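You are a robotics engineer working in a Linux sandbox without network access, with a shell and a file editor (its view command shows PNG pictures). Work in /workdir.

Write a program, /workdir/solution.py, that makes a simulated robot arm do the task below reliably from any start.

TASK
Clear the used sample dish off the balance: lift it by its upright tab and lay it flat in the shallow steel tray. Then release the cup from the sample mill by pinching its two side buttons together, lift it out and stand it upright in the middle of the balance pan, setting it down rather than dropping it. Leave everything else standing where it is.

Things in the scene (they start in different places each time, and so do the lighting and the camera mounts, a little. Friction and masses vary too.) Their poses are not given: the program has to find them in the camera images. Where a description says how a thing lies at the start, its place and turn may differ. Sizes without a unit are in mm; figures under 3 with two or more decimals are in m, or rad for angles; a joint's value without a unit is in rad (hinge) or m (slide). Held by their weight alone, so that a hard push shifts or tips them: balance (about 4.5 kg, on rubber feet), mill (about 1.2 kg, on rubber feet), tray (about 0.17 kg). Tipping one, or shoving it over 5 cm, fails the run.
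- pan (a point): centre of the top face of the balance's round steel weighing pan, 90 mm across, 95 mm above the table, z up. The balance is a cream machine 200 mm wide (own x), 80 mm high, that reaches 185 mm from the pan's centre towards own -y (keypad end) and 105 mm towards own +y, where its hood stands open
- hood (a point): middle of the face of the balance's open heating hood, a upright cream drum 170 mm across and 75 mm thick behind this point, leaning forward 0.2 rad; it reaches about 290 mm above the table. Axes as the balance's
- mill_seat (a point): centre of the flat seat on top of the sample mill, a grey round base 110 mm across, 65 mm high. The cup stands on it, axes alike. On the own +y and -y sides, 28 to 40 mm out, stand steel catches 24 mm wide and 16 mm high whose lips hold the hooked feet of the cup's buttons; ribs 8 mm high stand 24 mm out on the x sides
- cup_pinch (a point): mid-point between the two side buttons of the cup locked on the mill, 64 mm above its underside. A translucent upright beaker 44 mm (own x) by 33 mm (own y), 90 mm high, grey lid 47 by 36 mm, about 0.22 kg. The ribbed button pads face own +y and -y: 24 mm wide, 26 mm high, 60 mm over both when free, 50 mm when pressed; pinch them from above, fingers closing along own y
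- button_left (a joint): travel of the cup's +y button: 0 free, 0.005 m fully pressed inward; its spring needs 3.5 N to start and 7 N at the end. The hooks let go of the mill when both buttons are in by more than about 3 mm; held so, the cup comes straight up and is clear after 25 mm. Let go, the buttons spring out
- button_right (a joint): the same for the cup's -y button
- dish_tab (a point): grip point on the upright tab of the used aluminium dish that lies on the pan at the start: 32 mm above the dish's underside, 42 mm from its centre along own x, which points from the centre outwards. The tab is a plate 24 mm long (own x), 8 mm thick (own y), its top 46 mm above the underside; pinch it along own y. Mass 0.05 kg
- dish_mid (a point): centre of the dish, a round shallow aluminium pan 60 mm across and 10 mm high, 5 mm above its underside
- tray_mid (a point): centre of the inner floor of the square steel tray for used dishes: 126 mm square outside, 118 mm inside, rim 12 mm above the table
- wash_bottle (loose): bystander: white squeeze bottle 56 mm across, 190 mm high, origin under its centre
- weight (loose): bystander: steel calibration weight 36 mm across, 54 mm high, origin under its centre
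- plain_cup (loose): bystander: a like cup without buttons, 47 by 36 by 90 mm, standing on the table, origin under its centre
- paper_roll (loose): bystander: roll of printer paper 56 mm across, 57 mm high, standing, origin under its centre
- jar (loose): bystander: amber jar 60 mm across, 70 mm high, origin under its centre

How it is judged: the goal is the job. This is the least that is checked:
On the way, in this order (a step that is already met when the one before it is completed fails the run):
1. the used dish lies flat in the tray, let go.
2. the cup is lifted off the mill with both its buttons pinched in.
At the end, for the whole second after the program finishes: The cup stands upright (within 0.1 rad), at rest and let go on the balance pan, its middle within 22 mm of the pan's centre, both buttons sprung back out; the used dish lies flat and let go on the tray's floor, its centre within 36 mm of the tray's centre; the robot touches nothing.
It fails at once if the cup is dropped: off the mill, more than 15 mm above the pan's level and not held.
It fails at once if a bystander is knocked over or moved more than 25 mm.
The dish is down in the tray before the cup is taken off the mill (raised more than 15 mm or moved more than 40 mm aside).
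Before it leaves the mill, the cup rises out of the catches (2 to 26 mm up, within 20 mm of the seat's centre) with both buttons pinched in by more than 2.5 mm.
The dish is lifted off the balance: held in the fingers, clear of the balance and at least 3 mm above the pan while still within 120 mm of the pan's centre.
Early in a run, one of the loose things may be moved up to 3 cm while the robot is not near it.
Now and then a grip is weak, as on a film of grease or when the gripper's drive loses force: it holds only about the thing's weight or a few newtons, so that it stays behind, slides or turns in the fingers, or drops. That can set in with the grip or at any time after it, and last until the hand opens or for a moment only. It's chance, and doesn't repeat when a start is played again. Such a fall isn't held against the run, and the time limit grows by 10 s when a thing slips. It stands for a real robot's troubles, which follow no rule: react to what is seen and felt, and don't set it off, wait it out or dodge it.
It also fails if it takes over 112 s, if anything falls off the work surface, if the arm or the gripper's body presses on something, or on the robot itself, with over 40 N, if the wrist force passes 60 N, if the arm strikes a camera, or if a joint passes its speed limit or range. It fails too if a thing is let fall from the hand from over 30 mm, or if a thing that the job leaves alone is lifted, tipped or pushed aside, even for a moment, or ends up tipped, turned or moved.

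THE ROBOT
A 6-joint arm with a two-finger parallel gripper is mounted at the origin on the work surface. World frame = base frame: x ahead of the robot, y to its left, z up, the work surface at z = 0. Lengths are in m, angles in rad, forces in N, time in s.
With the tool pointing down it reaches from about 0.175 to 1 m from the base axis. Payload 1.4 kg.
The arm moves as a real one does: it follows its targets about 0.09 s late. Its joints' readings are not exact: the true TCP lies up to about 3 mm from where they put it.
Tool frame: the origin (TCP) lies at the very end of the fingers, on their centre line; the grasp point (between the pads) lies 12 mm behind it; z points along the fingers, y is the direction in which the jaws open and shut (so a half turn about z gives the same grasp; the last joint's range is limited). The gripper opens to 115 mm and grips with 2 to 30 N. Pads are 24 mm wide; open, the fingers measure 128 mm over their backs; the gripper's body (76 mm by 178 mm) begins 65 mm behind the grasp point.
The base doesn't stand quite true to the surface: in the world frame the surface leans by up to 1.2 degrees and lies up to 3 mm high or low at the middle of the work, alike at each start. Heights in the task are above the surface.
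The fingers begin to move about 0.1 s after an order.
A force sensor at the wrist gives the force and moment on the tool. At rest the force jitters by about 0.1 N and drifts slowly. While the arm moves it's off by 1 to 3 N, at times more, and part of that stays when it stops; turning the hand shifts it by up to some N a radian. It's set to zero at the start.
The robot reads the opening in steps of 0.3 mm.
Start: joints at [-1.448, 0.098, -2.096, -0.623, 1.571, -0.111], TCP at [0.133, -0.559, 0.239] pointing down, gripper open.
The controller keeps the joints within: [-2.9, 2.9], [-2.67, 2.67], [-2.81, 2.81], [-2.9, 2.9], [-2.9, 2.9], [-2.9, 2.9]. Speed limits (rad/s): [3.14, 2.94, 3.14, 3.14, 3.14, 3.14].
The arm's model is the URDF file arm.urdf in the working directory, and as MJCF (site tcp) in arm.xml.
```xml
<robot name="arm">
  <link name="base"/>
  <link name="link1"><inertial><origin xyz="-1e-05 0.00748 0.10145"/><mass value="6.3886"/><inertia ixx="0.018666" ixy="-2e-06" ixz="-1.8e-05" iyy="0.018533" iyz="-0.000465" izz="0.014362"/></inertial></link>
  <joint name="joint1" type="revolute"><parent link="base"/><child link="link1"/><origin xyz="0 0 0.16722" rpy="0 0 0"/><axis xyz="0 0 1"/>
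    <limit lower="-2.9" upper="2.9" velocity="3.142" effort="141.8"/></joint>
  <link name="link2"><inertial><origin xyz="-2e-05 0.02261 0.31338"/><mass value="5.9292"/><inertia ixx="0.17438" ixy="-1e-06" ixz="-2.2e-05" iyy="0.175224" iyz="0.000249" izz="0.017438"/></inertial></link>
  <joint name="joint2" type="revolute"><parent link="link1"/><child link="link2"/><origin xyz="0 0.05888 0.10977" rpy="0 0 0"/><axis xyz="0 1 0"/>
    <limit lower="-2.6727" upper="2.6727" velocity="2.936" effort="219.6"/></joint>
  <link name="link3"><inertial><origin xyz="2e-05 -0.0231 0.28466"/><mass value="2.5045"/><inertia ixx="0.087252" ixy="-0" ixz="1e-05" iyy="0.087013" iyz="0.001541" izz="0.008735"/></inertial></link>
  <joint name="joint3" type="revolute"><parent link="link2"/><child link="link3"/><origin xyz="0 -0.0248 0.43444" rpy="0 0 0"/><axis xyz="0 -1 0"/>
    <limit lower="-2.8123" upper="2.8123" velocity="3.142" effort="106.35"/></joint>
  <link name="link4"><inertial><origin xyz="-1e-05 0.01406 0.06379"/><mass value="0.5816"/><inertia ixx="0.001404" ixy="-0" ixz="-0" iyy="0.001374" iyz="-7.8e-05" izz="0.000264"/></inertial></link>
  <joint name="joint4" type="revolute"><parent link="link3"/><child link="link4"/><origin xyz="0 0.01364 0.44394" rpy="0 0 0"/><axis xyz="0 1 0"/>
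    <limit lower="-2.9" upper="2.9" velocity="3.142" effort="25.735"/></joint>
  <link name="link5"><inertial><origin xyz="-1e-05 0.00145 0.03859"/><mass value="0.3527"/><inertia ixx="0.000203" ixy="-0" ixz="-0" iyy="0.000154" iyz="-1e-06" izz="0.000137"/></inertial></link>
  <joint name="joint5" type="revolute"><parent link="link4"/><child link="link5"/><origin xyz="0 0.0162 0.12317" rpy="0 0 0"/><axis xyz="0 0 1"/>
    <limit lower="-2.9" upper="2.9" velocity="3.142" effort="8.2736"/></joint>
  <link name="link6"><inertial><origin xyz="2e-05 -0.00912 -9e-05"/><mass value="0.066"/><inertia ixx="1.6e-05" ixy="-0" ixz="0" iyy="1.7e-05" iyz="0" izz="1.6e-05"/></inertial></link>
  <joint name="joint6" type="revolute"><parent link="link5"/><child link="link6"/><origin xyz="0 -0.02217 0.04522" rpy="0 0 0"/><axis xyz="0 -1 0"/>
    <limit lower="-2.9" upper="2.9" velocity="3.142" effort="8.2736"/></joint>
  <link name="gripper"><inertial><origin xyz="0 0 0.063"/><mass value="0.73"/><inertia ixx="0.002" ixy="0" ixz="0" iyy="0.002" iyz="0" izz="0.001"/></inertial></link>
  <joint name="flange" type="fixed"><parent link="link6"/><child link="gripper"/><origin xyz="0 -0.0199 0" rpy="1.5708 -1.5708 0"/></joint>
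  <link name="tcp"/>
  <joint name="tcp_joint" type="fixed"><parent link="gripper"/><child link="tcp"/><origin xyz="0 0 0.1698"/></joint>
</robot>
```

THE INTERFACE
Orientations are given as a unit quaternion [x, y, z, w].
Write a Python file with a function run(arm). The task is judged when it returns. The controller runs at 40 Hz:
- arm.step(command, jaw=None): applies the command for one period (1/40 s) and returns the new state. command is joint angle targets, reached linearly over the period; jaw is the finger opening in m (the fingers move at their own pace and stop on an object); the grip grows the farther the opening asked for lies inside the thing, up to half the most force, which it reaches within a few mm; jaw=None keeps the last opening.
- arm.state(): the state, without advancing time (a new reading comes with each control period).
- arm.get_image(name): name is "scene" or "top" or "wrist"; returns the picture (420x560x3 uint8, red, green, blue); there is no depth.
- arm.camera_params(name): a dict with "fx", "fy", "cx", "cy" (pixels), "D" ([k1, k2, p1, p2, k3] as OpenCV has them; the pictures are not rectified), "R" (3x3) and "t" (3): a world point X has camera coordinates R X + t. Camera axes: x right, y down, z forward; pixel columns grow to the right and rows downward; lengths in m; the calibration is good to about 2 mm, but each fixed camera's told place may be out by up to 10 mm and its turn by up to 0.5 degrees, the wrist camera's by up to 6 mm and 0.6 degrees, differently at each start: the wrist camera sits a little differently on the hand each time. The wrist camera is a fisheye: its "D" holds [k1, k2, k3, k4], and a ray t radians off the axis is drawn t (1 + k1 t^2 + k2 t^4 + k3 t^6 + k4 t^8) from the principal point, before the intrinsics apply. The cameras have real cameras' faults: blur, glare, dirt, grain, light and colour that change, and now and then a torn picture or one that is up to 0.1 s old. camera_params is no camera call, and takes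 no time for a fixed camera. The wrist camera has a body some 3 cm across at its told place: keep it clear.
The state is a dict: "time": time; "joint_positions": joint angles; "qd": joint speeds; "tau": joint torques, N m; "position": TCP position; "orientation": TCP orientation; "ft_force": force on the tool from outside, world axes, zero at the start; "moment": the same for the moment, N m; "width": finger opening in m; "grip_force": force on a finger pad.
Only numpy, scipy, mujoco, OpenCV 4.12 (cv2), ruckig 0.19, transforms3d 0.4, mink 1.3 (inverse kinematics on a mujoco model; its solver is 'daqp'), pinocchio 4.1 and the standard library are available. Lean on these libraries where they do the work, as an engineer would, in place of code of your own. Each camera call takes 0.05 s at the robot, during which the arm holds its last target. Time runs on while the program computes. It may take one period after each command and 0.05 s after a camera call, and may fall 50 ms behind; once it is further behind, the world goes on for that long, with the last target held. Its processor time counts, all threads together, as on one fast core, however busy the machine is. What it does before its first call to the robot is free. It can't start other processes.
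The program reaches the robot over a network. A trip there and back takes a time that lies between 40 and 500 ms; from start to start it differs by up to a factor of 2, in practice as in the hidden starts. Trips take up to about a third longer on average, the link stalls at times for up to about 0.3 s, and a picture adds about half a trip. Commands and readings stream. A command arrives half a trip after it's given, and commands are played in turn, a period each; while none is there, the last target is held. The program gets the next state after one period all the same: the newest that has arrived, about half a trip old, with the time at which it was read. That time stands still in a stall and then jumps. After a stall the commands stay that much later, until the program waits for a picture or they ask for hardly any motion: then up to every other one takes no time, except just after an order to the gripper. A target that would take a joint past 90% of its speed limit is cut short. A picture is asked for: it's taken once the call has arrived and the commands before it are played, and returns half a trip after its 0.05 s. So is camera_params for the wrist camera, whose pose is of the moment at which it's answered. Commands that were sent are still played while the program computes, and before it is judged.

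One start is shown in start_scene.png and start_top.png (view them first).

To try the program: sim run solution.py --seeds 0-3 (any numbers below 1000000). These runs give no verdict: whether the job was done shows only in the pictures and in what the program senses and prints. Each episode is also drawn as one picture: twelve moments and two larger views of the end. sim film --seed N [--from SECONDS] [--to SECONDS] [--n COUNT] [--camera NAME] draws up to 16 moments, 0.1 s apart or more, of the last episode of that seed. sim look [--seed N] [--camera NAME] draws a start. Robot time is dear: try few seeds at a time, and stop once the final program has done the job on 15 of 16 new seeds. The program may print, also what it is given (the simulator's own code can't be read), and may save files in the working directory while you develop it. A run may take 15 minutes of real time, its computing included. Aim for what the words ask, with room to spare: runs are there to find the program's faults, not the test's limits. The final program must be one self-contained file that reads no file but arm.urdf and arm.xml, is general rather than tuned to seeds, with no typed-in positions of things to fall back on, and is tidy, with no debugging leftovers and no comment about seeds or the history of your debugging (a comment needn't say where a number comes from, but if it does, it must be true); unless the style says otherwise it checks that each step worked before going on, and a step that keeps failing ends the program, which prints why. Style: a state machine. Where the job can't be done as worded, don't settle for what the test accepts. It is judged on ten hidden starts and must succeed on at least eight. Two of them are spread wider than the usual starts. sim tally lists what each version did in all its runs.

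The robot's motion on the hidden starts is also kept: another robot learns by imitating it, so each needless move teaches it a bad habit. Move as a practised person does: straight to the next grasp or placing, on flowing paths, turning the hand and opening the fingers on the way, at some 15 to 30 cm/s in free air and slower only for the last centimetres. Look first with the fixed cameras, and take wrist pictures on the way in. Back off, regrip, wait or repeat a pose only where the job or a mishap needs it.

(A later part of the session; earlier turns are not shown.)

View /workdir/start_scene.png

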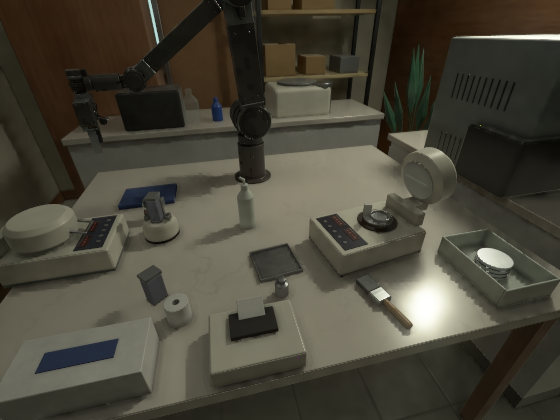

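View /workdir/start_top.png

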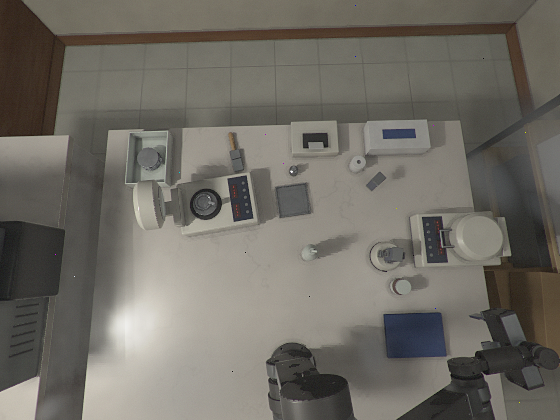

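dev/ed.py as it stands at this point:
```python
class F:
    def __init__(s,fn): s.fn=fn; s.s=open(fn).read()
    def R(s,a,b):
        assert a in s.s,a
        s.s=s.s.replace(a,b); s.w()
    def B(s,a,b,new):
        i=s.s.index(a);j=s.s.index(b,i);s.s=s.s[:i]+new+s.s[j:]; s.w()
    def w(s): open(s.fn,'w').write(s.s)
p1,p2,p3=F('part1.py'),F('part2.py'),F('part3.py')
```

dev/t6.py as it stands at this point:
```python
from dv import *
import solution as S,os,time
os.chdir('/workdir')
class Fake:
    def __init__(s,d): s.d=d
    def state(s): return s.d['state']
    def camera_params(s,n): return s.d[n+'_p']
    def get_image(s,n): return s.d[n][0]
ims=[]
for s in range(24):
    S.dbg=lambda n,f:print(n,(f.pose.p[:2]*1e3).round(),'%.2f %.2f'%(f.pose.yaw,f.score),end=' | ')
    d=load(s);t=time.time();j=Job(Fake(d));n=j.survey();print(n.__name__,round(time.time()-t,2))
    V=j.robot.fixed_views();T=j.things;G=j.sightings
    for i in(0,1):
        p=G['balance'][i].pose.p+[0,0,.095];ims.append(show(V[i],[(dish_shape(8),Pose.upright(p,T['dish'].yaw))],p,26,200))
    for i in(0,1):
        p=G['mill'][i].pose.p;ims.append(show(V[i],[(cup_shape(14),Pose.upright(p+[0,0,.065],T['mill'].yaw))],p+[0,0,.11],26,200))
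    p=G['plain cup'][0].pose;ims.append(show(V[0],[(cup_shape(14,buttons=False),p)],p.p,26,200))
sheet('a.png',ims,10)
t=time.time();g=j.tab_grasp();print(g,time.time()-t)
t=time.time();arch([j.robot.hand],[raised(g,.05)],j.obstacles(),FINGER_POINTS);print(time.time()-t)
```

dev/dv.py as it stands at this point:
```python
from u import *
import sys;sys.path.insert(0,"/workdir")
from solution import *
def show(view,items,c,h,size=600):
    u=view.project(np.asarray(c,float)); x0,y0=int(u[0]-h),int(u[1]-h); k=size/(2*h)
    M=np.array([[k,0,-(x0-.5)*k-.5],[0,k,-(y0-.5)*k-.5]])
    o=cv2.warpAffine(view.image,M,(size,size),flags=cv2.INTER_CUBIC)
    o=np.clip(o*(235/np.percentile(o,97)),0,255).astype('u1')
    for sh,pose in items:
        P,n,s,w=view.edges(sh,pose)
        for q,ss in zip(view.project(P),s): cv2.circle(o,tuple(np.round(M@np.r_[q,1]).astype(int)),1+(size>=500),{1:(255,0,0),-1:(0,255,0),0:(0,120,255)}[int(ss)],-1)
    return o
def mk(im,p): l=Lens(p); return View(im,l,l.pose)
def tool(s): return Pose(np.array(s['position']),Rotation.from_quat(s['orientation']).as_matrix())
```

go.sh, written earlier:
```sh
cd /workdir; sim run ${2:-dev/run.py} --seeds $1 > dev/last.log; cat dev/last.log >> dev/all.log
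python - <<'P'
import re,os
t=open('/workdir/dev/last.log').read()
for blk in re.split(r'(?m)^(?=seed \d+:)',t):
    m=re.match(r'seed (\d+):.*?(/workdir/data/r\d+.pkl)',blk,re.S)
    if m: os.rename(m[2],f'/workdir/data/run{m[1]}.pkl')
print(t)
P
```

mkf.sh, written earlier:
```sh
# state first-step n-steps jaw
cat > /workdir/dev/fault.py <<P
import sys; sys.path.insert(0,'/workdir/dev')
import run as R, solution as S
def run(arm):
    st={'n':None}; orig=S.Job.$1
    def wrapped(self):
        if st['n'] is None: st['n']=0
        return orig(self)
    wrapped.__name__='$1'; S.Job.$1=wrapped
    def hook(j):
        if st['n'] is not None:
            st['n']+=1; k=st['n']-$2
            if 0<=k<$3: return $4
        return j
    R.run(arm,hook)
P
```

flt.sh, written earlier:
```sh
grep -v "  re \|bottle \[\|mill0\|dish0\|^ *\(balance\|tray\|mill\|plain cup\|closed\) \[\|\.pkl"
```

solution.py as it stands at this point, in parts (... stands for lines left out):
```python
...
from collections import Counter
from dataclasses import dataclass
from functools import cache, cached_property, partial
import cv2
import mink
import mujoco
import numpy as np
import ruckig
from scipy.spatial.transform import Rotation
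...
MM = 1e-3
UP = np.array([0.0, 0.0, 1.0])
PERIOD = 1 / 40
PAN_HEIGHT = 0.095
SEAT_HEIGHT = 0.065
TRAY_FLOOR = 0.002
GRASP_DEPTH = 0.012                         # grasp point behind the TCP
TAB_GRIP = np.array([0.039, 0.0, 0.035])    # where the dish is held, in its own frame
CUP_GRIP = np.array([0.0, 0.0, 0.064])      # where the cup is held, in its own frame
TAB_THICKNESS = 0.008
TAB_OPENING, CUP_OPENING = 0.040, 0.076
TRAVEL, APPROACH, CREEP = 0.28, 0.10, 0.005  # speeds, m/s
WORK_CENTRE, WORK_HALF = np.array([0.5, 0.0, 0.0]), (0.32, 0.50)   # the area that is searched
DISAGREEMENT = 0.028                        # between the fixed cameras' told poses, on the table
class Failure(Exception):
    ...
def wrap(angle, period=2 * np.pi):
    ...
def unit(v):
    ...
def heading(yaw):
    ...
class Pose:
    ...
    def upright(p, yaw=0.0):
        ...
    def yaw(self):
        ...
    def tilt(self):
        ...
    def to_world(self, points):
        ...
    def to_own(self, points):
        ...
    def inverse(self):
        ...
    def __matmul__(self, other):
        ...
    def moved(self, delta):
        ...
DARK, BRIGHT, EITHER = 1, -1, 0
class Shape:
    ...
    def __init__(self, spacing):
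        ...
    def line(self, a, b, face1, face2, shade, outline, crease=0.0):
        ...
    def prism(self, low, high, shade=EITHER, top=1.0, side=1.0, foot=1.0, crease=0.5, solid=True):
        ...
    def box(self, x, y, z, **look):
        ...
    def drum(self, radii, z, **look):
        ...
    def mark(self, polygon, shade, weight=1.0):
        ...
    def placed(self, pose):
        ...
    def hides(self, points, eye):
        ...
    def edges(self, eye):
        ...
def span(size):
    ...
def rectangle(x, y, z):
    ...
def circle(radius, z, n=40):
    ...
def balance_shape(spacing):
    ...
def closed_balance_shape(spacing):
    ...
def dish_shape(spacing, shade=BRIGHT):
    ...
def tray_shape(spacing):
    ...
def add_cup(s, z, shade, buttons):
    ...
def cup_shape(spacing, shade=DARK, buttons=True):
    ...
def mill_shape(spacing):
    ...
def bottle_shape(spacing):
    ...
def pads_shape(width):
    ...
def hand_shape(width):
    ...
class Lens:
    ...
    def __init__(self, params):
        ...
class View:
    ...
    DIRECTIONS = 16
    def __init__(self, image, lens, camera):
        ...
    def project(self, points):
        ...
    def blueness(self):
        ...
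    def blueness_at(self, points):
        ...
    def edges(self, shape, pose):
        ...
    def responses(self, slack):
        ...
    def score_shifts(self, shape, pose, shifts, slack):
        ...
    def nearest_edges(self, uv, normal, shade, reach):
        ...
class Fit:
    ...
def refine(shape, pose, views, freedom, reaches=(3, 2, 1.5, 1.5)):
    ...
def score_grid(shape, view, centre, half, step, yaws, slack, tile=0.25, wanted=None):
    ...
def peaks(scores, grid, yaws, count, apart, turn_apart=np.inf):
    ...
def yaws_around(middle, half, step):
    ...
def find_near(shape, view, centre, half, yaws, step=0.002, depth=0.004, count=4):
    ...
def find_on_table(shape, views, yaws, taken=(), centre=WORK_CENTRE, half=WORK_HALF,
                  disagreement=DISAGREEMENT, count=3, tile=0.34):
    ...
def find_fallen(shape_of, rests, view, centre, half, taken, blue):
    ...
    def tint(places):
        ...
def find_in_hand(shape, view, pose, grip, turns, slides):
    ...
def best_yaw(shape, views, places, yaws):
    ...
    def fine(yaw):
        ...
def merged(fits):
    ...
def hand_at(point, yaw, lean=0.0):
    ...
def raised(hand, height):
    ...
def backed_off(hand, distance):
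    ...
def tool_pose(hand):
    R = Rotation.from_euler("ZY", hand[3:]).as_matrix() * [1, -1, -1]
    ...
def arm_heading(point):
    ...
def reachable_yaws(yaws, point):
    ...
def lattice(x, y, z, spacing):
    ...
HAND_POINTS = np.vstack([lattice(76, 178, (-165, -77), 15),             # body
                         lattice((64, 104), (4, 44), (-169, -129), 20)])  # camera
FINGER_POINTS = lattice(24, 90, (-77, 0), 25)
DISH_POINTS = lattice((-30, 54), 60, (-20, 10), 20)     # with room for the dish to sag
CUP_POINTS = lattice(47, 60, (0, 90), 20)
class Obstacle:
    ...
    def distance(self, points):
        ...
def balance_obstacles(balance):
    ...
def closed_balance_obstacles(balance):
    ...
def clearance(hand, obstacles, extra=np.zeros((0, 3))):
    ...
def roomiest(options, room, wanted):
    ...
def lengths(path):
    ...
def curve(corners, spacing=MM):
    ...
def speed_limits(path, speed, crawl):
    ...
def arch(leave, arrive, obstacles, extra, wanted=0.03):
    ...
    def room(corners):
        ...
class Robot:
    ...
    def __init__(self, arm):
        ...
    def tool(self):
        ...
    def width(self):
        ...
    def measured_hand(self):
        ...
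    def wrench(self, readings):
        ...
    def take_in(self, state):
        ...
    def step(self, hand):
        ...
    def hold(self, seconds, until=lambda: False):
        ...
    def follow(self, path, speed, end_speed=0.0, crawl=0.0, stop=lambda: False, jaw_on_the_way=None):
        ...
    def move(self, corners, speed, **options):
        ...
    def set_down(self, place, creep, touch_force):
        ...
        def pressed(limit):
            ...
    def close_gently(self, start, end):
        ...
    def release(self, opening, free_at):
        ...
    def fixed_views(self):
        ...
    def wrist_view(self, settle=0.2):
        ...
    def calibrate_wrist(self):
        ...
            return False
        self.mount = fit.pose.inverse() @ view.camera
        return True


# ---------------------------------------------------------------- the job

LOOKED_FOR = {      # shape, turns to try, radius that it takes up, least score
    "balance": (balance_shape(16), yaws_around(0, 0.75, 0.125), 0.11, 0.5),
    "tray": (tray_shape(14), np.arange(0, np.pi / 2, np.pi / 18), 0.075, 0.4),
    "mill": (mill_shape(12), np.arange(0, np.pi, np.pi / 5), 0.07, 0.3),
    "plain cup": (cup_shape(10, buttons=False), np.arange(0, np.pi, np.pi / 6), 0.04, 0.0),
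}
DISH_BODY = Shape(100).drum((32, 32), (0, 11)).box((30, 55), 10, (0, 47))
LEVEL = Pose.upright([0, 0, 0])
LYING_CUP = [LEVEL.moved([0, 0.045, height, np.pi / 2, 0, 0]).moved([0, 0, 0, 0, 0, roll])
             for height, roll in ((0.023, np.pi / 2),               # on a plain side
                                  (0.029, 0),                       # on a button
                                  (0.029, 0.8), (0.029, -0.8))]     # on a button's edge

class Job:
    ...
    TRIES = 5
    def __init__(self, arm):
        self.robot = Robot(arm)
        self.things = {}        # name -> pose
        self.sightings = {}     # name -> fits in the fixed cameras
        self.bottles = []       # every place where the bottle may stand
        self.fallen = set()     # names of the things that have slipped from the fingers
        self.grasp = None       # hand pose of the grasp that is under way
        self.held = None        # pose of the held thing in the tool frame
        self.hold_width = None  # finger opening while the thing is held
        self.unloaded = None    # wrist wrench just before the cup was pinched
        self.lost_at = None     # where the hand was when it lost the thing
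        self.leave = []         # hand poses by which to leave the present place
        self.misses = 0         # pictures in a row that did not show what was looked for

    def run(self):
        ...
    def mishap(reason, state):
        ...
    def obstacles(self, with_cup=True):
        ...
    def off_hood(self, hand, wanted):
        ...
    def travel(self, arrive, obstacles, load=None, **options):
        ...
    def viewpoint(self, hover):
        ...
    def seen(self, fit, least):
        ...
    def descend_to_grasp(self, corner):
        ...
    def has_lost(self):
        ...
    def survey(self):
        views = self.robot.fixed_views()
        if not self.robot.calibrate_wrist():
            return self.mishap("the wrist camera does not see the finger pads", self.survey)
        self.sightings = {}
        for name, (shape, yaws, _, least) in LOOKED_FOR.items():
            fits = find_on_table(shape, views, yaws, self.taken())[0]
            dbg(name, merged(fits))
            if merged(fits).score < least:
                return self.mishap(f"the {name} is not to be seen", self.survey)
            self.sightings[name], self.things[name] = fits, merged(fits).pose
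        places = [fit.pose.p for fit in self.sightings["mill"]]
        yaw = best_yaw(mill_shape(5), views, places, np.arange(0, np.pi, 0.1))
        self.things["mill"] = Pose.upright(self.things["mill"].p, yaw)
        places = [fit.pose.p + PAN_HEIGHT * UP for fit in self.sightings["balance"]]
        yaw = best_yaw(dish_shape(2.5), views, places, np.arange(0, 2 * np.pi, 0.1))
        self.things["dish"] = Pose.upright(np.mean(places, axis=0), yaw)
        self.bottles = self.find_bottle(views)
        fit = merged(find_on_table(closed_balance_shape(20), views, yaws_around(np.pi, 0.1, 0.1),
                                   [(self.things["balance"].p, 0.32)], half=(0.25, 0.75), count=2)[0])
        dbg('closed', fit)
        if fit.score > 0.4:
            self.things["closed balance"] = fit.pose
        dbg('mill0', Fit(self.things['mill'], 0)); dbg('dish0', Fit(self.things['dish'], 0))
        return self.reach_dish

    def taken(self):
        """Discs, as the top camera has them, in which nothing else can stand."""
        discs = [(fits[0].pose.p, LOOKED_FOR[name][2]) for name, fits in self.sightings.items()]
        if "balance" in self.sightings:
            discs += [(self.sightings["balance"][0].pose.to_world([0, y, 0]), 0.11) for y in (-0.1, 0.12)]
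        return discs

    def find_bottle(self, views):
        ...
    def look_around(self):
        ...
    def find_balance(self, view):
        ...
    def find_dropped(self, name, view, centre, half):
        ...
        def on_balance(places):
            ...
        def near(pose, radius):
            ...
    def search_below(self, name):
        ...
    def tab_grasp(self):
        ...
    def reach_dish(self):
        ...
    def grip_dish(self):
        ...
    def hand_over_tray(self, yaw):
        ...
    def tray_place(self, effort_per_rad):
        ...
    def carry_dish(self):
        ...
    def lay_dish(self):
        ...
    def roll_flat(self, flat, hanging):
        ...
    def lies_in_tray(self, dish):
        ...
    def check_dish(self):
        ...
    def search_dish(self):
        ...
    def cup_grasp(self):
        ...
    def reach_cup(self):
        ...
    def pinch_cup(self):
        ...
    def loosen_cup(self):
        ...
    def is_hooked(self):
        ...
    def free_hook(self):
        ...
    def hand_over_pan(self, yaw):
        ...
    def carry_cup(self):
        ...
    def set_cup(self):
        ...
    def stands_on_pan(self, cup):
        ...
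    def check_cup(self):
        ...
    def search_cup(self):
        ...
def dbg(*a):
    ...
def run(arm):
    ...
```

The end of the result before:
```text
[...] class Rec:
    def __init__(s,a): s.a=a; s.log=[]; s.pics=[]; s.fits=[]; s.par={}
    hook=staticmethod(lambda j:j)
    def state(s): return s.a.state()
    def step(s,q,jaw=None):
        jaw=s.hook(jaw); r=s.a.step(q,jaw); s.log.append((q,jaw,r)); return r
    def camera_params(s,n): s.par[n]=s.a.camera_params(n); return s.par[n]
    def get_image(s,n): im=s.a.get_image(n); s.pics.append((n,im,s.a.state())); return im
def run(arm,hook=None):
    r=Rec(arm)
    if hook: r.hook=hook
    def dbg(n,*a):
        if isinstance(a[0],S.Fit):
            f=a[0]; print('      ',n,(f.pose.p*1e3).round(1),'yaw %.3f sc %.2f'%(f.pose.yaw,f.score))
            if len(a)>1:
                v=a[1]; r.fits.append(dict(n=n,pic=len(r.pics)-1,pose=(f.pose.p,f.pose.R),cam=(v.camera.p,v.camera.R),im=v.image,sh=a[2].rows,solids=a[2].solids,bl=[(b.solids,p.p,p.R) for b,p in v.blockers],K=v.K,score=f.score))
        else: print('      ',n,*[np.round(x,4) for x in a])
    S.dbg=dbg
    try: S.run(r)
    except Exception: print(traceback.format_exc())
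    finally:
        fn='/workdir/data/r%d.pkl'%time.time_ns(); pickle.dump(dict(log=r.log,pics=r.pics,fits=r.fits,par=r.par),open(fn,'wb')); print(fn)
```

```bash
cd /workdir/dev; cat fv.py; grep -n "seed 12" -A60 last.log | bash flt.sh | head -90; python fv.py 12 "fallen cup"
```

View /workdir/dev/a.png

```text
from dv import *
import sys
def getview(f):
    class L: K=f['K']; maps=np.meshgrid(np.arange(660,dtype='f4'),np.arange(440,dtype='f4'))
    v=View(f['im'],L,Pose(*f['cam']))
    for so,p,R in f['bl']:
        b=Shape(1);b.solids=so;v.blockers.append((b,Pose(p,R)))
    return v
def run(s): return pickle.load(open(f'/workdir/data/run{s}.pkl','rb'))
if __name__=='__main__':
  ims=[]
  for s in sys.argv[1].split(','):
    for f in run(s)['fits']:
        if len(sys.argv)>2 and f['n'] not in sys.argv[2].split(','): continue
        sh=Shape(1);sh.rows=f['sh'];sh.solids=f['solids'];P=Pose(*f['pose']);v=getview(f)
        e=v.edges(sh,P)[0]
        if not len(e): e=P.to_world(sh.rows[:,:3])
        u=v.project(e);i=np.argmin(np.linalg.norm(u-(u.min(0)+u.max(0))/2,axis=1))
        c=v.camera.to_world(np.linalg.solve(v.K,np.r_[(u.min(0)+u.max(0))/2,1]))
        o=show(v,[(sh,P)],c,max(50,int(np.ptp(u,axis=0).max()*.65)),450);cv2.putText(o,f"{s} {f['n']} {f['score']:.2f}",(5,20),0,.6,(255,255,0),2);ims.append(o)
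  sheet('a.png',ims,4)
```

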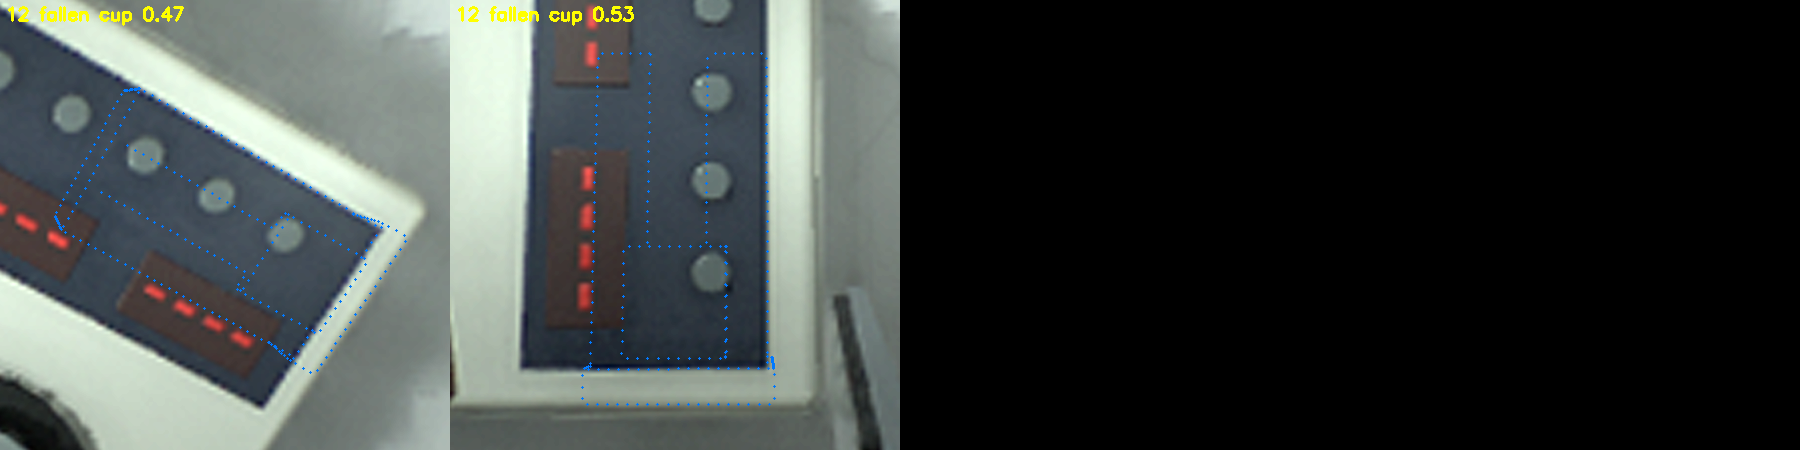

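```bash
cd /workdir/dev; cat > e.py <<'E'
from ed import *
p1.R('''    def blueness_at(self, points):''','''    def ignore_colour(self, polygon):
        """Takes the colour inside the world polygon for the table's."""
        corners = np.clip(self.project(polygon), -1e4, 1e4).round().astype(np.int32)
        cv2.fillConvexPoly(self.blueness, corners, 0.0)

    def blueness_at(self, points):''')
p3.R('''            shape_of, blue = partial(cup_shape, shade=EITHER), 0.4
''','''            shape_of, blue = partial(cup_shape, shade=EITHER), 0.4
            view.ignore_colour(balance.to_world(rectangle(184, (-176, -88), 81) * MM))  # the keypad
''')
p3.R('''            return self.mishap("the buttons are not pressed in", self.loosen_cup)
''','''            if robot.width > 0.043:
                return self.mishap("the buttons are not pressed in", self.loosen_cup)
            self.lost_at = cup.p
            robot.release(CUP_OPENING, 0.064)
            return self.mishap("the fingers have closed on nothing", self.search_cup)
''')
E
python e.py; cat part1.py part2.py part3.py > ../solution.py; python t6.py | grep -o "closed[^|]*"; bash mkf.sh carry_cup 105 6 "0.07"; bash go.sh 12 dev/fault.py | bash flt.sh
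```

```text
closed [ 449. -667.] -3.14 0.79 
closed [ 442. -645.] 3.13 0.63 
closed [ 456. -661.] 3.13 0.67 
closed [ 445. -673.] 3.13 0.75 
closed [ 436. -665.] -3.13 0.76 
closed [ 438. -665.] 3.13 0.78 
closed [ 445. -670.] -3.14 0.80 
closed [ 444. -668.] 3.14 0.78 
closed [ 442. -669.] 3.14 0.74 
closed [ 453. -660.] 3.13 0.70 
closed [ 446. -661.] -3.14 0.69 
closed [ 435. -666.] -3.14 0.77 
closed [ 446. -654.] 3.14 0.64 
closed [ 451. -659.] 3.13 0.73 
closed [ 444. -653.] 3.14 0.70 
closed [ 447. -657.] 3.14 0.69 
closed [ 440. -669.] 3.14 0.68 
closed [ 437. -654.] -3.13 0.73 
closed [ 448. -651.] 3.14 0.61 
closed [ 457. -654.] -3.13 0.76 
closed [ 443. -676.] 3.14 0.78 
closed [ 453. -661.] 3.14 0.79 
closed [ 441. -669.] 3.13 0.75 
closed [ 439. -670.] 3.12 0.73 
seed 12: ran (52.07 s, 7.53 s of it while the program computed)
  peaks (forces smoothed over 0.04 s; joint_speed as a share of its limit): {'wrist_N': 9.57, 'joint_speed': 0.46}
  printed:
      0.0 s  survey
      1.2 s  reach_dish
           w balance [453.7 362.4  -0.2] yaw -0.122 sc 0.89
           w dish [458.9 358.1  94.7] yaw -2.768 sc 0.70
           grasp [0.4226 0.3439 0.1297 0.3738 0.12  ] 0.0241
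      7.7 s  grip_dish
     10.3 s  carry_dish
           place [ 0.4024 -0.3264  0.0371  0.3738  0.12  ] 0.0536
     14.8 s  lay_dish
           held [ 438.3 -311.7   62.3] yaw -2.768 sc 0.71
           heldrel [ 0.0002 -0.001  -0.0003] 0.0167
           w tray [ 428.8 -319.7   -4.9] yaw 0.018 sc 0.81
           touch -0.0012
     17.9 s  check_dish
           laid [ 438.2 -316.2   -3.8] yaw -2.769 sc 0.69
           laidrel [0.0095 0.0033 0.0011]
     18.6 s  reach_cup
           w mill [635.9 -65.6  -3.1] yaw 2.215 sc 0.60
           grasp [ 0.6364 -0.0657  0.1259 -0.9262  0.    ] 0.0379
     23.5 s  pinch_cup
     24.2 s  carry_cup
           place [ 0.454   0.3617  0.1592 -1.2094 -0.0014] 0.0364
             the cup slipped from the fingers
     27.8 s  search_cup
           fallen cup [706.1 139.6  26.5] yaw 0.204 sc 0.34
           tilt [0.7183 0.6957 0.0011]
             the cup is not to be seen
     29.2 s  search_cup
           fallen cup [635.3 122.   21.3] yaw -2.953 sc 0.66
           tilt [ 0.9999  0.0115 -0.001 ]
     33.8 s  reach_cup
           fallen cup [627.8 120.6  21.2] yaw -2.951 sc 0.66
           tilt [ 0.9996 -0.0001  0.0266]
           grasp [0.6906 0.1327 0.0269 0.1902 0.45  ] 0.06
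     40.3 s  pinch_cup
     41.0 s  carry_cup
           place [ 0.4579  0.3617  0.1592  2.9902 -1.0949] 0.0282
     45.8 s  set_cup
           held [454.4 362.2 136.5] yaw -0.151 sc 0.67
           heldrel [ 0.0008 -0.0003  0.001 ] 0.007
           w balance [452.9 361.6  -1.4] yaw -0.116 sc 0.88
           touch 0.0027
     49.9 s  check_cup
           stood [452.4 360.5  96.6] yaw -0.127 sc 0.69
           rel [-0.0004 -0.0012  0.098 ]
    Done: the dish lies in the tray and the cup stands on the pan.
seed 12 drawn, picture: /workdir/pics/film_49_12.png
1 run
```

```bash
cd /workdir/dev; python t6.py | cut -c1-260; sim --help | head -40; sim tally | tail -15
```

```text
balance [643. 119.] -0.20 0.85 | tray [ 387. -288.] 1.39 0.56 | mill [ 552. -243.] 0.58 0.53 | plain cup [ 659. -354.] 2.20 0.72 | bottle [410. -70.] -0.00 0.59 | bottle [ 273. -440.] -0.00 0.38 | closed [ 449. -667.] -3.14 0.79 | mill0 [ 552. -243.] 0.70 0.00
balance [616. 190.] 0.18 0.85 | tray [ 440. -349.] 0.01 0.66 | mill [707. -76.] -0.03 0.46 | plain cup [ 631. -303.] 0.89 0.57 | bottle [414. -66.] -0.00 0.42 | bottle [ 282. -420.] -0.00 0.37 | closed [ 442. -645.] 3.13 0.63 | mill0 [707. -76.] 2.90 0.00 | di
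balance [575. 219.] -0.16 0.88 | tray [ 550. -308.] 1.42 0.73 | mill [633. -77.] 1.92 0.54 | plain cup [ 647. -406.] 2.60 0.58 | bottle [ 443. -117.] -0.00 0.63 | bottle [ 275. -432.] -0.00 0.41 | closed [ 456. -661.] 3.13 0.67 | mill0 [633. -77.] 2.00 0.00 | 
balance [483. 214.] 0.03 0.88 | tray [ 480. -360.] 0.01 0.71 | mill [ 582. -155.] 2.37 0.58 | plain cup [ 614. -367.] 0.46 0.61 | bottle [461. -90.] -0.00 0.69 | bottle [777. 111.] -0.00 0.37 | closed [ 445. -673.] 3.13 0.75 | mill0 [ 582. -155.] 2.40 0.00 | d
balance [543. 297.] -0.17 0.87 | tray [ 566. -324.] -0.00 0.81 | mill [ 576. -179.] 2.41 0.56 | plain cup [ 725. -260.] 1.13 0.56 | bottle [393. -66.] -0.00 0.68 | bottle [ 758. -214.] -0.00 0.36 | closed [ 436. -665.] -3.13 0.76 | mill0 [ 576. -179.] 2.30 0.0
balance [560. 183.] -0.09 0.89 | tray [ 642. -106.] 1.47 0.71 | mill [ 538. -256.] 2.02 0.64 | plain cup [ 634. -381.] -0.01 0.67 | bottle [440. -58.] -0.00 0.71 | bottle [421. -51.] -0.00 0.39 | closed [ 438. -665.] 3.13 0.78 | mill0 [ 538. -256.] 2.10 0.00 |
balance [582. 129.] -0.04 0.88 | tray [ 630. -237.] 0.15 0.71 | mill [ 474. -221.] 2.50 0.51 | plain cup [ 615. -370.] 2.13 0.69 | bottle [ 433. -103.] -0.00 0.54 | bottle [ 752. -256.] -0.00 0.36 | closed [ 445. -670.] -3.14 0.80 | mill0 [ 474. -221.] 2.80 0.
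balance [516. 283.] -0.11 0.88 | tray [ 412. -319.] -0.07 0.76 | mill [ 655. -126.] 0.70 0.62 | plain cup [ 591. -316.] 2.03 0.60 | bottle [ 450. -120.] -0.00 0.55 | bottle [ 434. -113.] -0.00 0.42 | closed [ 444. -668.] 3.14 0.78 | mill0 [ 655. -126.] 0.80 0.
balance [524. 259.] 0.11 0.83 | tray [ 654. -218.] -0.09 0.72 | mill [ 390. -282.] -0.03 0.42 | plain cup [ 615. -381.] 1.59 0.65 | bottle [ 418. -114.] -0.00 0.60 | bottle [ 761. -288.] -0.00 0.37 | closed [ 442. -669.] 3.14 0.74 | mill0 [ 390. -282.] 2.90 0.
balance [601. 173.] 0.11 0.88 | tray [ 479. -227.] 1.39 0.76 | mill [ 391. -359.] 0.59 0.42 | plain cup [ 612. -364.] 0.58 0.69 | bottle [418. -73.] -0.00 0.60 | bottle [ 756. -266.] -0.00 0.32 | closed [ 453. -660.] 3.13 0.70 | mill0 [ 391. -359.] 1.00 0.00 |
balance [492. 162.] -0.14 0.86 | tray [ 574. -244.] -0.06 0.80 | mill [693. -35.] 0.67 0.55 | plain cup [ 556. -371.] 1.64 0.73 | bottle [ 426. -102.] -0.00 0.67 | bottle [ 309. -389.] -0.00 0.36 | closed [ 446. -661.] -3.14 0.69 | mill0 [693. -35.] 0.80 0.00 
balance [523. 186.] -0.19 0.85 | tray [ 525. -200.] 0.01 0.78 | mill [ 325. -359.] 2.48 0.47 | plain cup [ 637. -380.] 1.51 0.65 | bottle [387. -84.] -0.00 0.62 | bottle [ 232. -434.] -0.00 0.32 | closed [ 435. -666.] -3.14 0.77 | mill0 [ 325. -359.] 2.30 0.00
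balance [463. 367.] -0.13 0.83 | tray [ 451. -321.] 0.02 0.73 | mill [640. -61.] 1.94 0.52 | plain cup [ 629. -353.] 0.88 0.66 | bottle [476. -97.] -0.00 0.67 | bottle [ 295. -387.] -0.00 0.35 | closed [ 446. -654.] 3.14 0.64 | mill0 [640. -61.] 2.20 0.00 | di
balance [523. 266.] -0.09 0.89 | tray [ 350. -254.] 0.12 0.72 | mill [ 526. -147.] 1.92 0.57 | plain cup [ 674. -345.] 0.09 0.72 | bottle [ 426. -113.] -0.00 0.55 | bottle [ 297. -400.] -0.00 0.33 | closed [ 451. -659.] 3.13 0.73 | mill0 [ 526. -147.] 1.90 0.0
balance [460. 170.] 0.15 0.88 | tray [684. -71.] 1.42 0.65 | mill [ 573. -334.] 0.56 0.48 | plain cup [ 682. -274.] 1.65 0.52 | bottle [ 430. -118.] -0.00 0.59 | bottle [ 292. -338.] -0.00 0.40 | closed [ 444. -653.] 3.14 0.70 | mill0 [ 573. -334.] 0.60 0.00 |
balance [490. 196.] -0.18 0.86 | tray [ 550. -151.] 0.15 0.74 | mill [ 359. -270.] -0.04 0.44 | plain cup [ 641. -369.] 1.00 0.67 | bottle [413. -58.] -0.00 0.65 | bottle [502. -11.] -0.00 0.38 | closed [ 447. -657.] 3.14 0.69 | mill0 [ 359. -270.] 2.70 0.00 |
balance [518. 187.] -0.07 0.83 | tray [ 461. -299.] 0.08 0.71 | mill [ 630. -241.] 0.73 0.50 | plain cup [ 645. -363.] 1.67 0.70 | bottle [ 395. -115.] -0.00 0.55 | bottle [ 766. -282.] -0.00 0.34 | closed [ 440. -669.] 3.14 0.68 | mill0 [ 630. -241.] 0.80 0.0
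balance [582. 276.] -0.05 0.90 | tray [ 634. -279.] 0.04 0.81 | mill [ 336. -361.] -0.00 0.41 | plain cup [ 706. -438.] -0.13 0.65 | bottle [412. -89.] -0.00 0.51 | bottle [ 763. -270.] -0.00 0.39 | closed [ 437. -654.] -3.13 0.73 | mill0 [ 336. -361.] 0.20 0.
balance [454. 311.] -0.16 0.81 | tray [ 677. -125.] 0.08 0.69 | mill [ 459. -325.] 0.10 0.45 | plain cup [ 623. -319.] 2.40 0.62 | bottle [408. -56.] -0.00 0.67 | bottle [367. -55.] -0.00 0.30 | closed [ 448. -651.] 3.14 0.61 | mill0 [ 459. -325.] 0.20 0.00 | 
balance [586. 251.] -0.17 0.88 | tray [ 643. -222.] -0.01 0.81 | mill [ 444. -362.] 0.07 0.54 | plain cup [ 616. -366.] 0.66 0.60 | bottle [428. -43.] -0.00 0.56 | bottle [ 275. -407.] -0.00 0.34 | closed [ 457. -654.] -3.13 0.76 | mill0 [ 444. -362.] 0.10 0.0
balance [477. 118.] 0.01 0.88 | tray [ 598. -194.] 1.48 0.67 | mill [ 366. -340.] 1.24 0.47 | plain cup [ 668. -376.] 2.21 0.74 | bottle [ 384. -137.] -0.00 0.55 | bottle [ 256. -455.] -0.00 0.35 | closed [ 443. -676.] 3.14 0.78 | mill0 [ 366. -340.] 1.10 0.00
balance [466. 269.] -0.17 0.91 | tray [ 553. -178.] 0.04 0.84 | mill [ 387. -297.] 1.93 0.46 | plain cup [ 398. -122.] -0.05 0.50 | bottle [417. -97.] -0.00 0.54 | bottle [ 275. -397.] -0.00 0.39 | closed [ 453. -661.] 3.14 0.79 | mill0 [ 387. -297.] 2.20 0.00
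balance [525. 307.] 0.05 0.91 | tray [ 585. -154.] 1.42 0.58 | mill [ 427. -245.] 0.65 0.53 | plain cup [ 666. -355.] 2.66 0.72 | bottle [ 447. -130.] -0.00 0.60 | bottle [ 486. -181.] -0.00 0.34 | closed [ 441. -669.] 3.13 0.75 | mill0 [ 427. -245.] 0.80 0.00
balance [549. 201.] -0.16 0.88 | tray [ 582. -325.] -0.08 0.86 | mill [ 549. -131.] 2.45 0.59 | plain cup [ 642. -216.] 2.65 0.56 | bottle [ 408. -112.] -0.00 0.42 | bottle [793. 139.] -0.00 0.36 | closed [ 439. -670.] 3.12 0.73 | mill0 [ 549. -131.] 2.50 0.00
[ 0.5362  0.2379  0.13   -1.2416  0.18  ] 0.00407719612121582
0.046677350997924805
usage: sim [-h] {run,look,film,tally} ...

positional arguments:
  {run,look,film,tally}

options:
  -h, --help            show this help message and exit
version 1, dev/cap.py: 2 runs, on seeds 0-1; peak wrist force 0 N, highest fall 0 mm, largest shift of a thing to be left alone 0 mm
version 2, dev/cap.py: 24 runs, on seeds 0-23; peak wrist force 0 N, highest fall 0 mm, largest shift of a thing to be left alone 0 mm
version 3, dev/ex.py: 1 runs, on seeds 3; peak wrist force 1 N, highest fall 0 mm, largest shift of a thing to be left alone 0 mm
version 4, dev/run.py: 10 runs, on seeds 0-1,3,5-6,13-14,22-23; peak wrist force 16 N, highest fall 15 mm, largest shift of a thing to be left alone 17 mm
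version 5, dev/fault.py: 1 runs, on seeds 4; peak wrist force 8 N, highest fall 0 mm, largest shift of a thing to be left alone 0 mm
version 6, dev/fault.py: 1 runs, on seeds 7; peak wrist force 8 N, highest fall 59 mm, largest shift of a thing to be left alone 0 mm
version 7, dev/fault.py: 1 runs, on seeds 8; peak wrist force 10 N, highest fall 0 mm, largest shift of a thing to be left alone 0 mm
version 8, dev/fault.py: 2 runs, on seeds 9,11; peak wrist force 24 N, highest fall 134 mm, largest shift of a thing to be left alone 242 mm
version 9, dev/fault.py: 2 runs, on seeds 11-12; peak wrist force 12 N, highest fall 0 mm, largest shift of a thing to be left alone 0 mm
version 10, dev/fault.py: 1 runs, on seeds 15; peak wrist force 13 N, highest fall 0 mm, largest shift of a thing to be left alone 0 mm
version 11, dev/fault.py: 3 runs, on seeds 11-12; peak wrist force 10 N, highest fall 86 mm, largest shift of a thing to be left alone 243 mm
version 12, dev/fault.py: 1 runs, on seeds 16; peak wrist force 11 N, highest fall 0 mm, largest shift of a thing to be left alone 0 mm
The program as it stands hasn't run.
```

```bash
cd /workdir/dev; cat t6.py; python - <<'E'
import pickle,cv2,numpy as np
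d=pickle.load(open('/workdir/data/s21.pkl','rb'))
print(type(d), d.keys() if hasattr(d,'keys') else len(d))
E
cd ..; sim look --seed 21
```

```text
from dv import *
import solution as S,os,time
os.chdir('/workdir')
class Fake:
    def __init__(s,d): s.d=d
    def state(s): return s.d['state']
    def camera_params(s,n): return s.d[n+'_p']
    def get_image(s,n): return s.d[n][0]
ims=[]
for s in range(24):
    S.dbg=lambda n,f:print(n,(f.pose.p[:2]*1e3).round(),'%.2f %.2f'%(f.pose.yaw,f.score),end=' | ')
    d=load(s);t=time.time();j=Job(Fake(d));n=j.survey();print(n.__name__,round(time.time()-t,2))
    V=j.robot.fixed_views();T=j.things;G=j.sightings
    for i in(0,1):
        p=G['balance'][i].pose.p+[0,0,.095];ims.append(show(V[i],[(dish_shape(8),Pose.upright(p,T['dish'].yaw))],p,26,200))
    for i in(0,1):
        p=G['mill'][i].pose.p;ims.append(show(V[i],[(cup_shape(14),Pose.upright(p+[0,0,.065],T['mill'].yaw))],p+[0,0,.11],26,200))
    p=G['plain cup'][0].pose;ims.append(show(V[0],[(cup_shape(14,buttons=False),p)],p.p,26,200))
sheet('a.png',ims,10)
t=time.time();g=j.tab_grasp();print(g,time.time()-t)
t=time.time();arch([j.robot.hand],[raised(g,.05)],j.obstacles(),FINGER_POINTS);print(time.time()-t)
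<class 'dict'> dict_keys(['state', 'top_p', 'top', 'scene_p', 'scene', 'wrist_p', 'wrist'])
picture: /workdir/pics/look_4.png
```

View /workdir/pics/look_4.png

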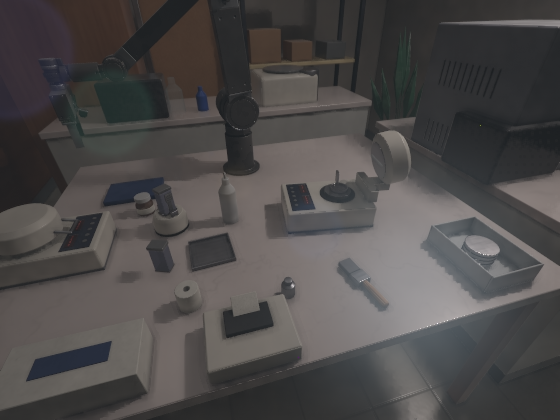

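```bash
cd /workdir/dev; cat > t9.py <<'E'
from dv import *
import solution as S,os,time
os.chdir('/workdir')
class Fake:
    def __init__(s,d): s.d=d
    def state(s): return s.d['state']
    def camera_params(s,n): return s.d[n+'_p']
    def get_image(s,n): return s.d[n][0]
for s in range(24):
    d=load(s);j=Job(Fake(d));j.survey();V=j.robot.fixed_views();del j.sightings['plain cup']
    sh,y,_,_=S.LOOKED_FOR['plain cup'];t=time.time()
    F=find_on_table(sh,V,y,j.taken(),count=6);t=time.time()-t
    b=j.find_bottle(V)
    print(s,round(t,2),[((merged(f).pose.p[:2]*1e3).round().tolist(),round(merged(f).score,2)) for f in F[:3]],(np.array(b)[:,:2]*1e3).round().tolist())
E
python t9.py
```

```text
0 0.25 [([659.0, -354.0], np.float64(0.72)), ([650.0, -343.0], np.float64(0.66)), ([395.0, -91.0], np.float64(0.42))] [[400.0, -70.0]]
1 0.15 [([631.0, -303.0], np.float64(0.57)), ([770.0, 66.0], np.float64(0.39)), ([749.0, -21.0], np.float64(0.38))] [[424.0, -74.0], [292.0, -428.0]]
2 0.23 [([647.0, -406.0], np.float64(0.58)), ([638.0, -393.0], np.float64(0.55)), ([192.0, -337.0], np.float64(0.43))] [[439.0, -114.0]]
3 0.16 [([614.0, -367.0], np.float64(0.61)), ([607.0, -354.0], np.float64(0.53)), ([450.0, -102.0], np.float64(0.44))] [[463.0, -85.0]]
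4 0.2 [([725.0, -260.0], np.float64(0.56)), ([711.0, -252.0], np.float64(0.49)), ([379.0, -90.0], np.float64(0.45))] [[391.0, -66.0]]
5 0.16 [([634.0, -381.0], np.float64(0.67)), ([455.0, -276.0], np.float64(0.43)), ([655.0, -381.0], np.float64(0.41))] [[440.0, -60.0]]
6 0.15 [([615.0, -370.0], np.float64(0.69)), ([606.0, -357.0], np.float64(0.63)), ([630.0, -360.0], np.float64(0.43))] [[435.0, -102.0]]
7 0.16 [([591.0, -316.0], np.float64(0.6)), ([584.0, -306.0], np.float64(0.46)), ([431.0, -128.0], np.float64(0.38))] [[446.0, -115.0]]
8 0.16 [([615.0, -381.0], np.float64(0.65)), ([608.0, -369.0], np.float64(0.6)), ([423.0, -126.0], np.float64(0.46))] [[425.0, -111.0]]
9 0.17 [([612.0, -364.0], np.float64(0.69)), ([603.0, -348.0], np.float64(0.49)), ([620.0, -375.0], np.float64(0.45))] [[413.0, -72.0]]
10 0.24 [([556.0, -371.0], np.float64(0.73)), ([551.0, -359.0], np.float64(0.62)), ([422.0, -120.0], np.float64(0.52))] [[426.0, -98.0]]
11 0.2 [([637.0, -380.0], np.float64(0.65)), ([637.0, -401.0], np.float64(0.39)), ([790.0, 138.0], np.float64(0.39))] [[391.0, -87.0]]
12 0.25 [([629.0, -353.0], np.float64(0.66)), ([563.0, -57.0], np.float64(0.44)), ([816.0, 127.0], np.float64(0.38))] [[482.0, -100.0]]
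13 0.25 [([674.0, -345.0], np.float64(0.72)), ([665.0, -335.0], np.float64(0.6)), ([190.0, -338.0], np.float64(0.42))] [[421.0, -115.0]]
14 0.25 [([682.0, -274.0], np.float64(0.52)), ([710.0, -285.0], np.float64(0.51)), ([821.0, 159.0], np.float64(0.5))] [[433.0, -123.0]]
15 0.17 [([641.0, -369.0], np.float64(0.67)), ([631.0, -359.0], np.float64(0.58)), ([654.0, -382.0], np.float64(0.39))] [[415.0, -60.0]]
16 0.23 [([645.0, -363.0], np.float64(0.7)), ([663.0, -364.0], np.float64(0.44)), ([636.0, -351.0], np.float64(0.41))] [[404.0, -106.0]]
17 0.23 [([706.0, -438.0], np.float64(0.65)), ([775.0, -226.0], np.float64(0.44)), ([815.0, -74.0], np.float64(0.37))] [[421.0, -94.0]]
18 0.22 [([623.0, -319.0], np.float64(0.62)), ([393.0, -65.0], np.float64(0.42)), ([517.0, -507.0], np.float64(0.37))] [[414.0, -56.0]]
19 0.27 [([616.0, -366.0], np.float64(0.6)), ([416.0, -65.0], np.float64(0.48)), ([505.0, -512.0], np.float64(0.42))] [[420.0, -47.0]]
20 0.26 [([668.0, -376.0], np.float64(0.74)), ([659.0, -364.0], np.float64(0.64)), ([812.0, 106.0], np.float64(0.53))] [[385.0, -134.0]]
21 0.19 [([398.0, -122.0], np.float64(0.5)), ([575.0, -311.0], np.float64(0.44)), ([186.0, -340.0], np.float64(0.42))] [[402.0, -101.0]]
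22 0.26 [([666.0, -355.0], np.float64(0.72)), ([655.0, -345.0], np.float64(0.63)), ([791.0, 165.0], np.float64(0.44))] [[444.0, -124.0]]
23 0.25 [([642.0, -216.0], np.float64(0.56)), ([809.0, -230.0], np.float64(0.45)), ([719.0, -271.0], np.float64(0.41))] [[408.0, -106.0], [791.0, 146.0]]
```

```bash
cd /workdir/dev; cat > e.py <<'E'
from ed import *
p3.B('''        self.sightings = {}
        for name, (shape''','''        places = [fit.pose.p for fit in self.sightings["mill"]]''','''        self.sightings = {}
        for name, least in (("balance", 0.5), ("tray", 0.4), ("mill", 0.3)):
            if self.sight(name, views, self.taken()) < least:
                return self.mishap(f"the {name} is not to be seen", self.survey)
''')
p3.R('''        self.bottles = self.find_bottle(views)
''','''        self.bottles = self.find_bottle(views)
        self.sight("plain cup", views, self.taken() + [(self.bottles[0], 0.05)])
''')
p3.R('''    def taken(self):''','''    def sight(self, name, views, taken):
        """Notes where the fixed cameras show the thing, and returns the score of that match."""
        shape, yaws, _ = LOOKED_FOR[name]
        self.sightings[name] = find_on_table(shape, views, yaws, taken)[0]
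        fit = merged(self.sightings[name])
        dbg(name, fit)
        self.things[name] = fit.pose
        return fit.score

    def taken(self):''')
p3.B('LOOKED_FOR = {','DISH_BODY','''LOOKED_FOR = {      # shape, turns to try, radius that it takes up
    "balance": (balance_shape(16), yaws_around(0, 0.75, 0.125), 0.11),
    "tray": (tray_shape(14), np.arange(0, np.pi / 2, np.pi / 18), 0.075),
    "mill": (mill_shape(12), np.arange(0, np.pi, np.pi / 5), 0.07),
    "plain cup": (cup_shape(10, buttons=False), np.arange(0, np.pi, np.pi / 6), 0.04),
}
''')
E
cat ed.py; python e.py; cat part1.py part2.py part3.py > ../solution.py; sed -n '/def survey/,/def find_bottle/p' part3.py; head -12 part3.py; python t6.py | grep -o "plain cup[^|]*| closed[^|]*"; awk 'length>105{print FILENAME":"FNR": "length}' part?.py
```

```text
class F:
    def __init__(s,fn): s.fn=fn; s.s=open(fn).read()
    def R(s,a,b):
        assert a in s.s,a
        s.s=s.s.replace(a,b); s.w()
    def B(s,a,b,new):
        i=s.s.index(a);j=s.s.index(b,i);s.s=s.s[:i]+new+s.s[j:]; s.w()
    def w(s): open(s.fn,'w').write(s.s)
p1,p2,p3=F('part1.py'),F('part2.py'),F('part3.py')
    def survey(self):
        views = self.robot.fixed_views()
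        if not self.robot.calibrate_wrist():
            return self.mishap("the wrist camera does not see the finger pads", self.survey)
        self.sightings = {}
        for name, least in (("balance", 0.5), ("tray", 0.4), ("mill", 0.3)):
            if self.sight(name, views, self.taken()) < least:
                return self.mishap(f"the {name} is not to be seen", self.survey)
        places = [fit.pose.p for fit in self.sightings["mill"]]
        yaw = best_yaw(mill_shape(5), views, places, np.arange(0, np.pi, 0.1))
        self.things["mill"] = Pose.upright(self.things["mill"].p, yaw)
        places = [fit.pose.p + PAN_HEIGHT * UP for fit in self.sightings["balance"]]
        yaw = best_yaw(dish_shape(2.5), views, places, np.arange(0, 2 * np.pi, 0.1))
        self.things["dish"] = Pose.upright(np.mean(places, axis=0), yaw)
        self.bottles = self.find_bottle(views)
        self.sight("plain cup", views, self.taken() + [(self.bottles[0], 0.05)])
        fit = merged(find_on_table(closed_balance_shape(20), views, yaws_around(np.pi, 0.1, 0.1),
                                   [(self.things["balance"].p, 0.32)], half=(0.25, 0.75), count=2)[0])
        dbg('closed', fit)
        if fit.score > 0.4:
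            self.things["closed balance"] = fit.pose
        dbg('mill0', Fit(self.things['mill'], 0)); dbg('dish0', Fit(self.things['dish'], 0))
        return self.reach_dish

    def sight(self, name, views, taken):
        """Notes where the fixed cameras show the thing, and returns the score of that match."""
        shape, yaws, _ = LOOKED_FOR[name]
        self.sightings[name] = find_on_table(shape, views, yaws, taken)[0]
        fit = merged(self.sightings[name])
        dbg(name, fit)
        self.things[name] = fit.pose
        return fit.score

    def taken(self):
        """Discs, as the top camera has them, in which nothing else can stand."""
        discs = [(fits[0].pose.p, LOOKED_FOR[name][2]) for name, fits in self.sightings.items()]
        if "balance" in self.sightings:
            discs += [(self.sightings["balance"][0].pose.to_world([0, y, 0]), 0.11) for y in (-0.1, 0.12)]
        return discs

    def find_bottle(self, views):
# ---------------------------------------------------------------- the job

LOOKED_FOR = {      # shape, turns to try, radius that it takes up
    "balance": (balance_shape(16), yaws_around(0, 0.75, 0.125), 0.11),
    "tray": (tray_shape(14), np.arange(0, np.pi / 2, np.pi / 18), 0.075),
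    "mill": (mill_shape(12), np.arange(0, np.pi, np.pi / 5), 0.07),
    "plain cup": (cup_shape(10, buttons=False), np.arange(0, np.pi, np.pi / 6), 0.04),
}
DISH_BODY = Shape(100).drum((32, 32), (0, 11)).box((30, 55), 10, (0, 47))
LEVEL = Pose.upright([0, 0, 0])
LYING_CUP = [LEVEL.moved([0, 0.045, height, np.pi / 2, 0, 0]).moved([0, 0, 0, 0, 0, roll])
             for height, roll in ((0.023, np.pi / 2),               # on a plain side
plain cup [ 670. -354.] 2.20 0.72 | closed [ 449. -668.] -3.14 0.79 
plain cup [ 618. -290.] 2.17 0.44 | closed [ 441. -644.] 3.13 0.65 
plain cup [ 653. -408.] 2.60 0.61 | closed [ 457. -660.] 3.13 0.66 
plain cup [ 613. -371.] 0.46 0.59 | closed [ 447. -673.] 3.13 0.74 
plain cup [ 728. -261.] 1.13 0.57 | closed [ 437. -665.] -3.13 0.76 
plain cup [ 635. -379.] -0.01 0.67 | closed [ 440. -665.] 3.13 0.78 
plain cup [ 613. -372.] 2.13 0.69 | closed [ 445. -670.] -3.14 0.79 
plain cup [ 596. -321.] 2.03 0.61 | closed [ 444. -668.] 3.14 0.78 
plain cup [ 607. -382.] 1.59 0.66 | closed [ 442. -668.] 3.14 0.73 
plain cup [ 619. -364.] 0.58 0.69 | closed [ 454. -660.] 3.13 0.69 
plain cup [ 555. -375.] 1.64 0.72 | closed [ 448. -662.] -3.14 0.69 
plain cup [ 634. -378.] 1.51 0.64 | closed [ 435. -666.] -3.14 0.77 
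plain cup [ 624. -350.] 0.88 0.67 | closed [ 446. -653.] 3.14 0.64 
plain cup [ 679. -344.] 0.09 0.72 | closed [ 452. -659.] 3.13 0.75 
plain cup [ 682. -272.] 1.65 0.52 | closed [ 449. -655.] 3.14 0.70 
plain cup [ 639. -367.] 1.00 0.65 | closed [ 446. -657.] 3.14 0.68 
plain cup [ 636. -372.] 1.67 0.70 | closed [ 440. -669.] 3.14 0.67 
plain cup [ 698. -433.] -0.13 0.65 | closed [ 438. -654.] -3.13 0.73 
plain cup [ 618. -319.] 2.40 0.63 | closed [ 448. -651.] 3.14 0.60 
plain cup [ 625. -362.] 0.66 0.60 | closed [ 457. -655.] -3.13 0.76 
plain cup [ 666. -379.] 2.21 0.73 | closed [ 443. -676.] 3.14 0.77 
plain cup [ 584. -306.] 2.66 0.44 | closed [ 453. -658.] 3.14 0.79 
plain cup [ 668. -361.] 2.66 0.73 | closed [ 441. -669.] 3.13 0.75 
plain cup [ 644. -222.] 2.65 0.56 | closed [ 439. -670.] 3.12 0.73 
part1.py:226: 106
part1.py:522: 111
part2.py:204: 106
part2.py:226: 106
part3.py:137: 106
part3.py:145: 109
part3.py:194: 107
part3.py:261: 113
part3.py:276: 108
part3.py:298: 134
part3.py:380: 112
part3.py:493: 107
part3.py:503: 111
part3.py:504: 110
part3.py:514: 108
```

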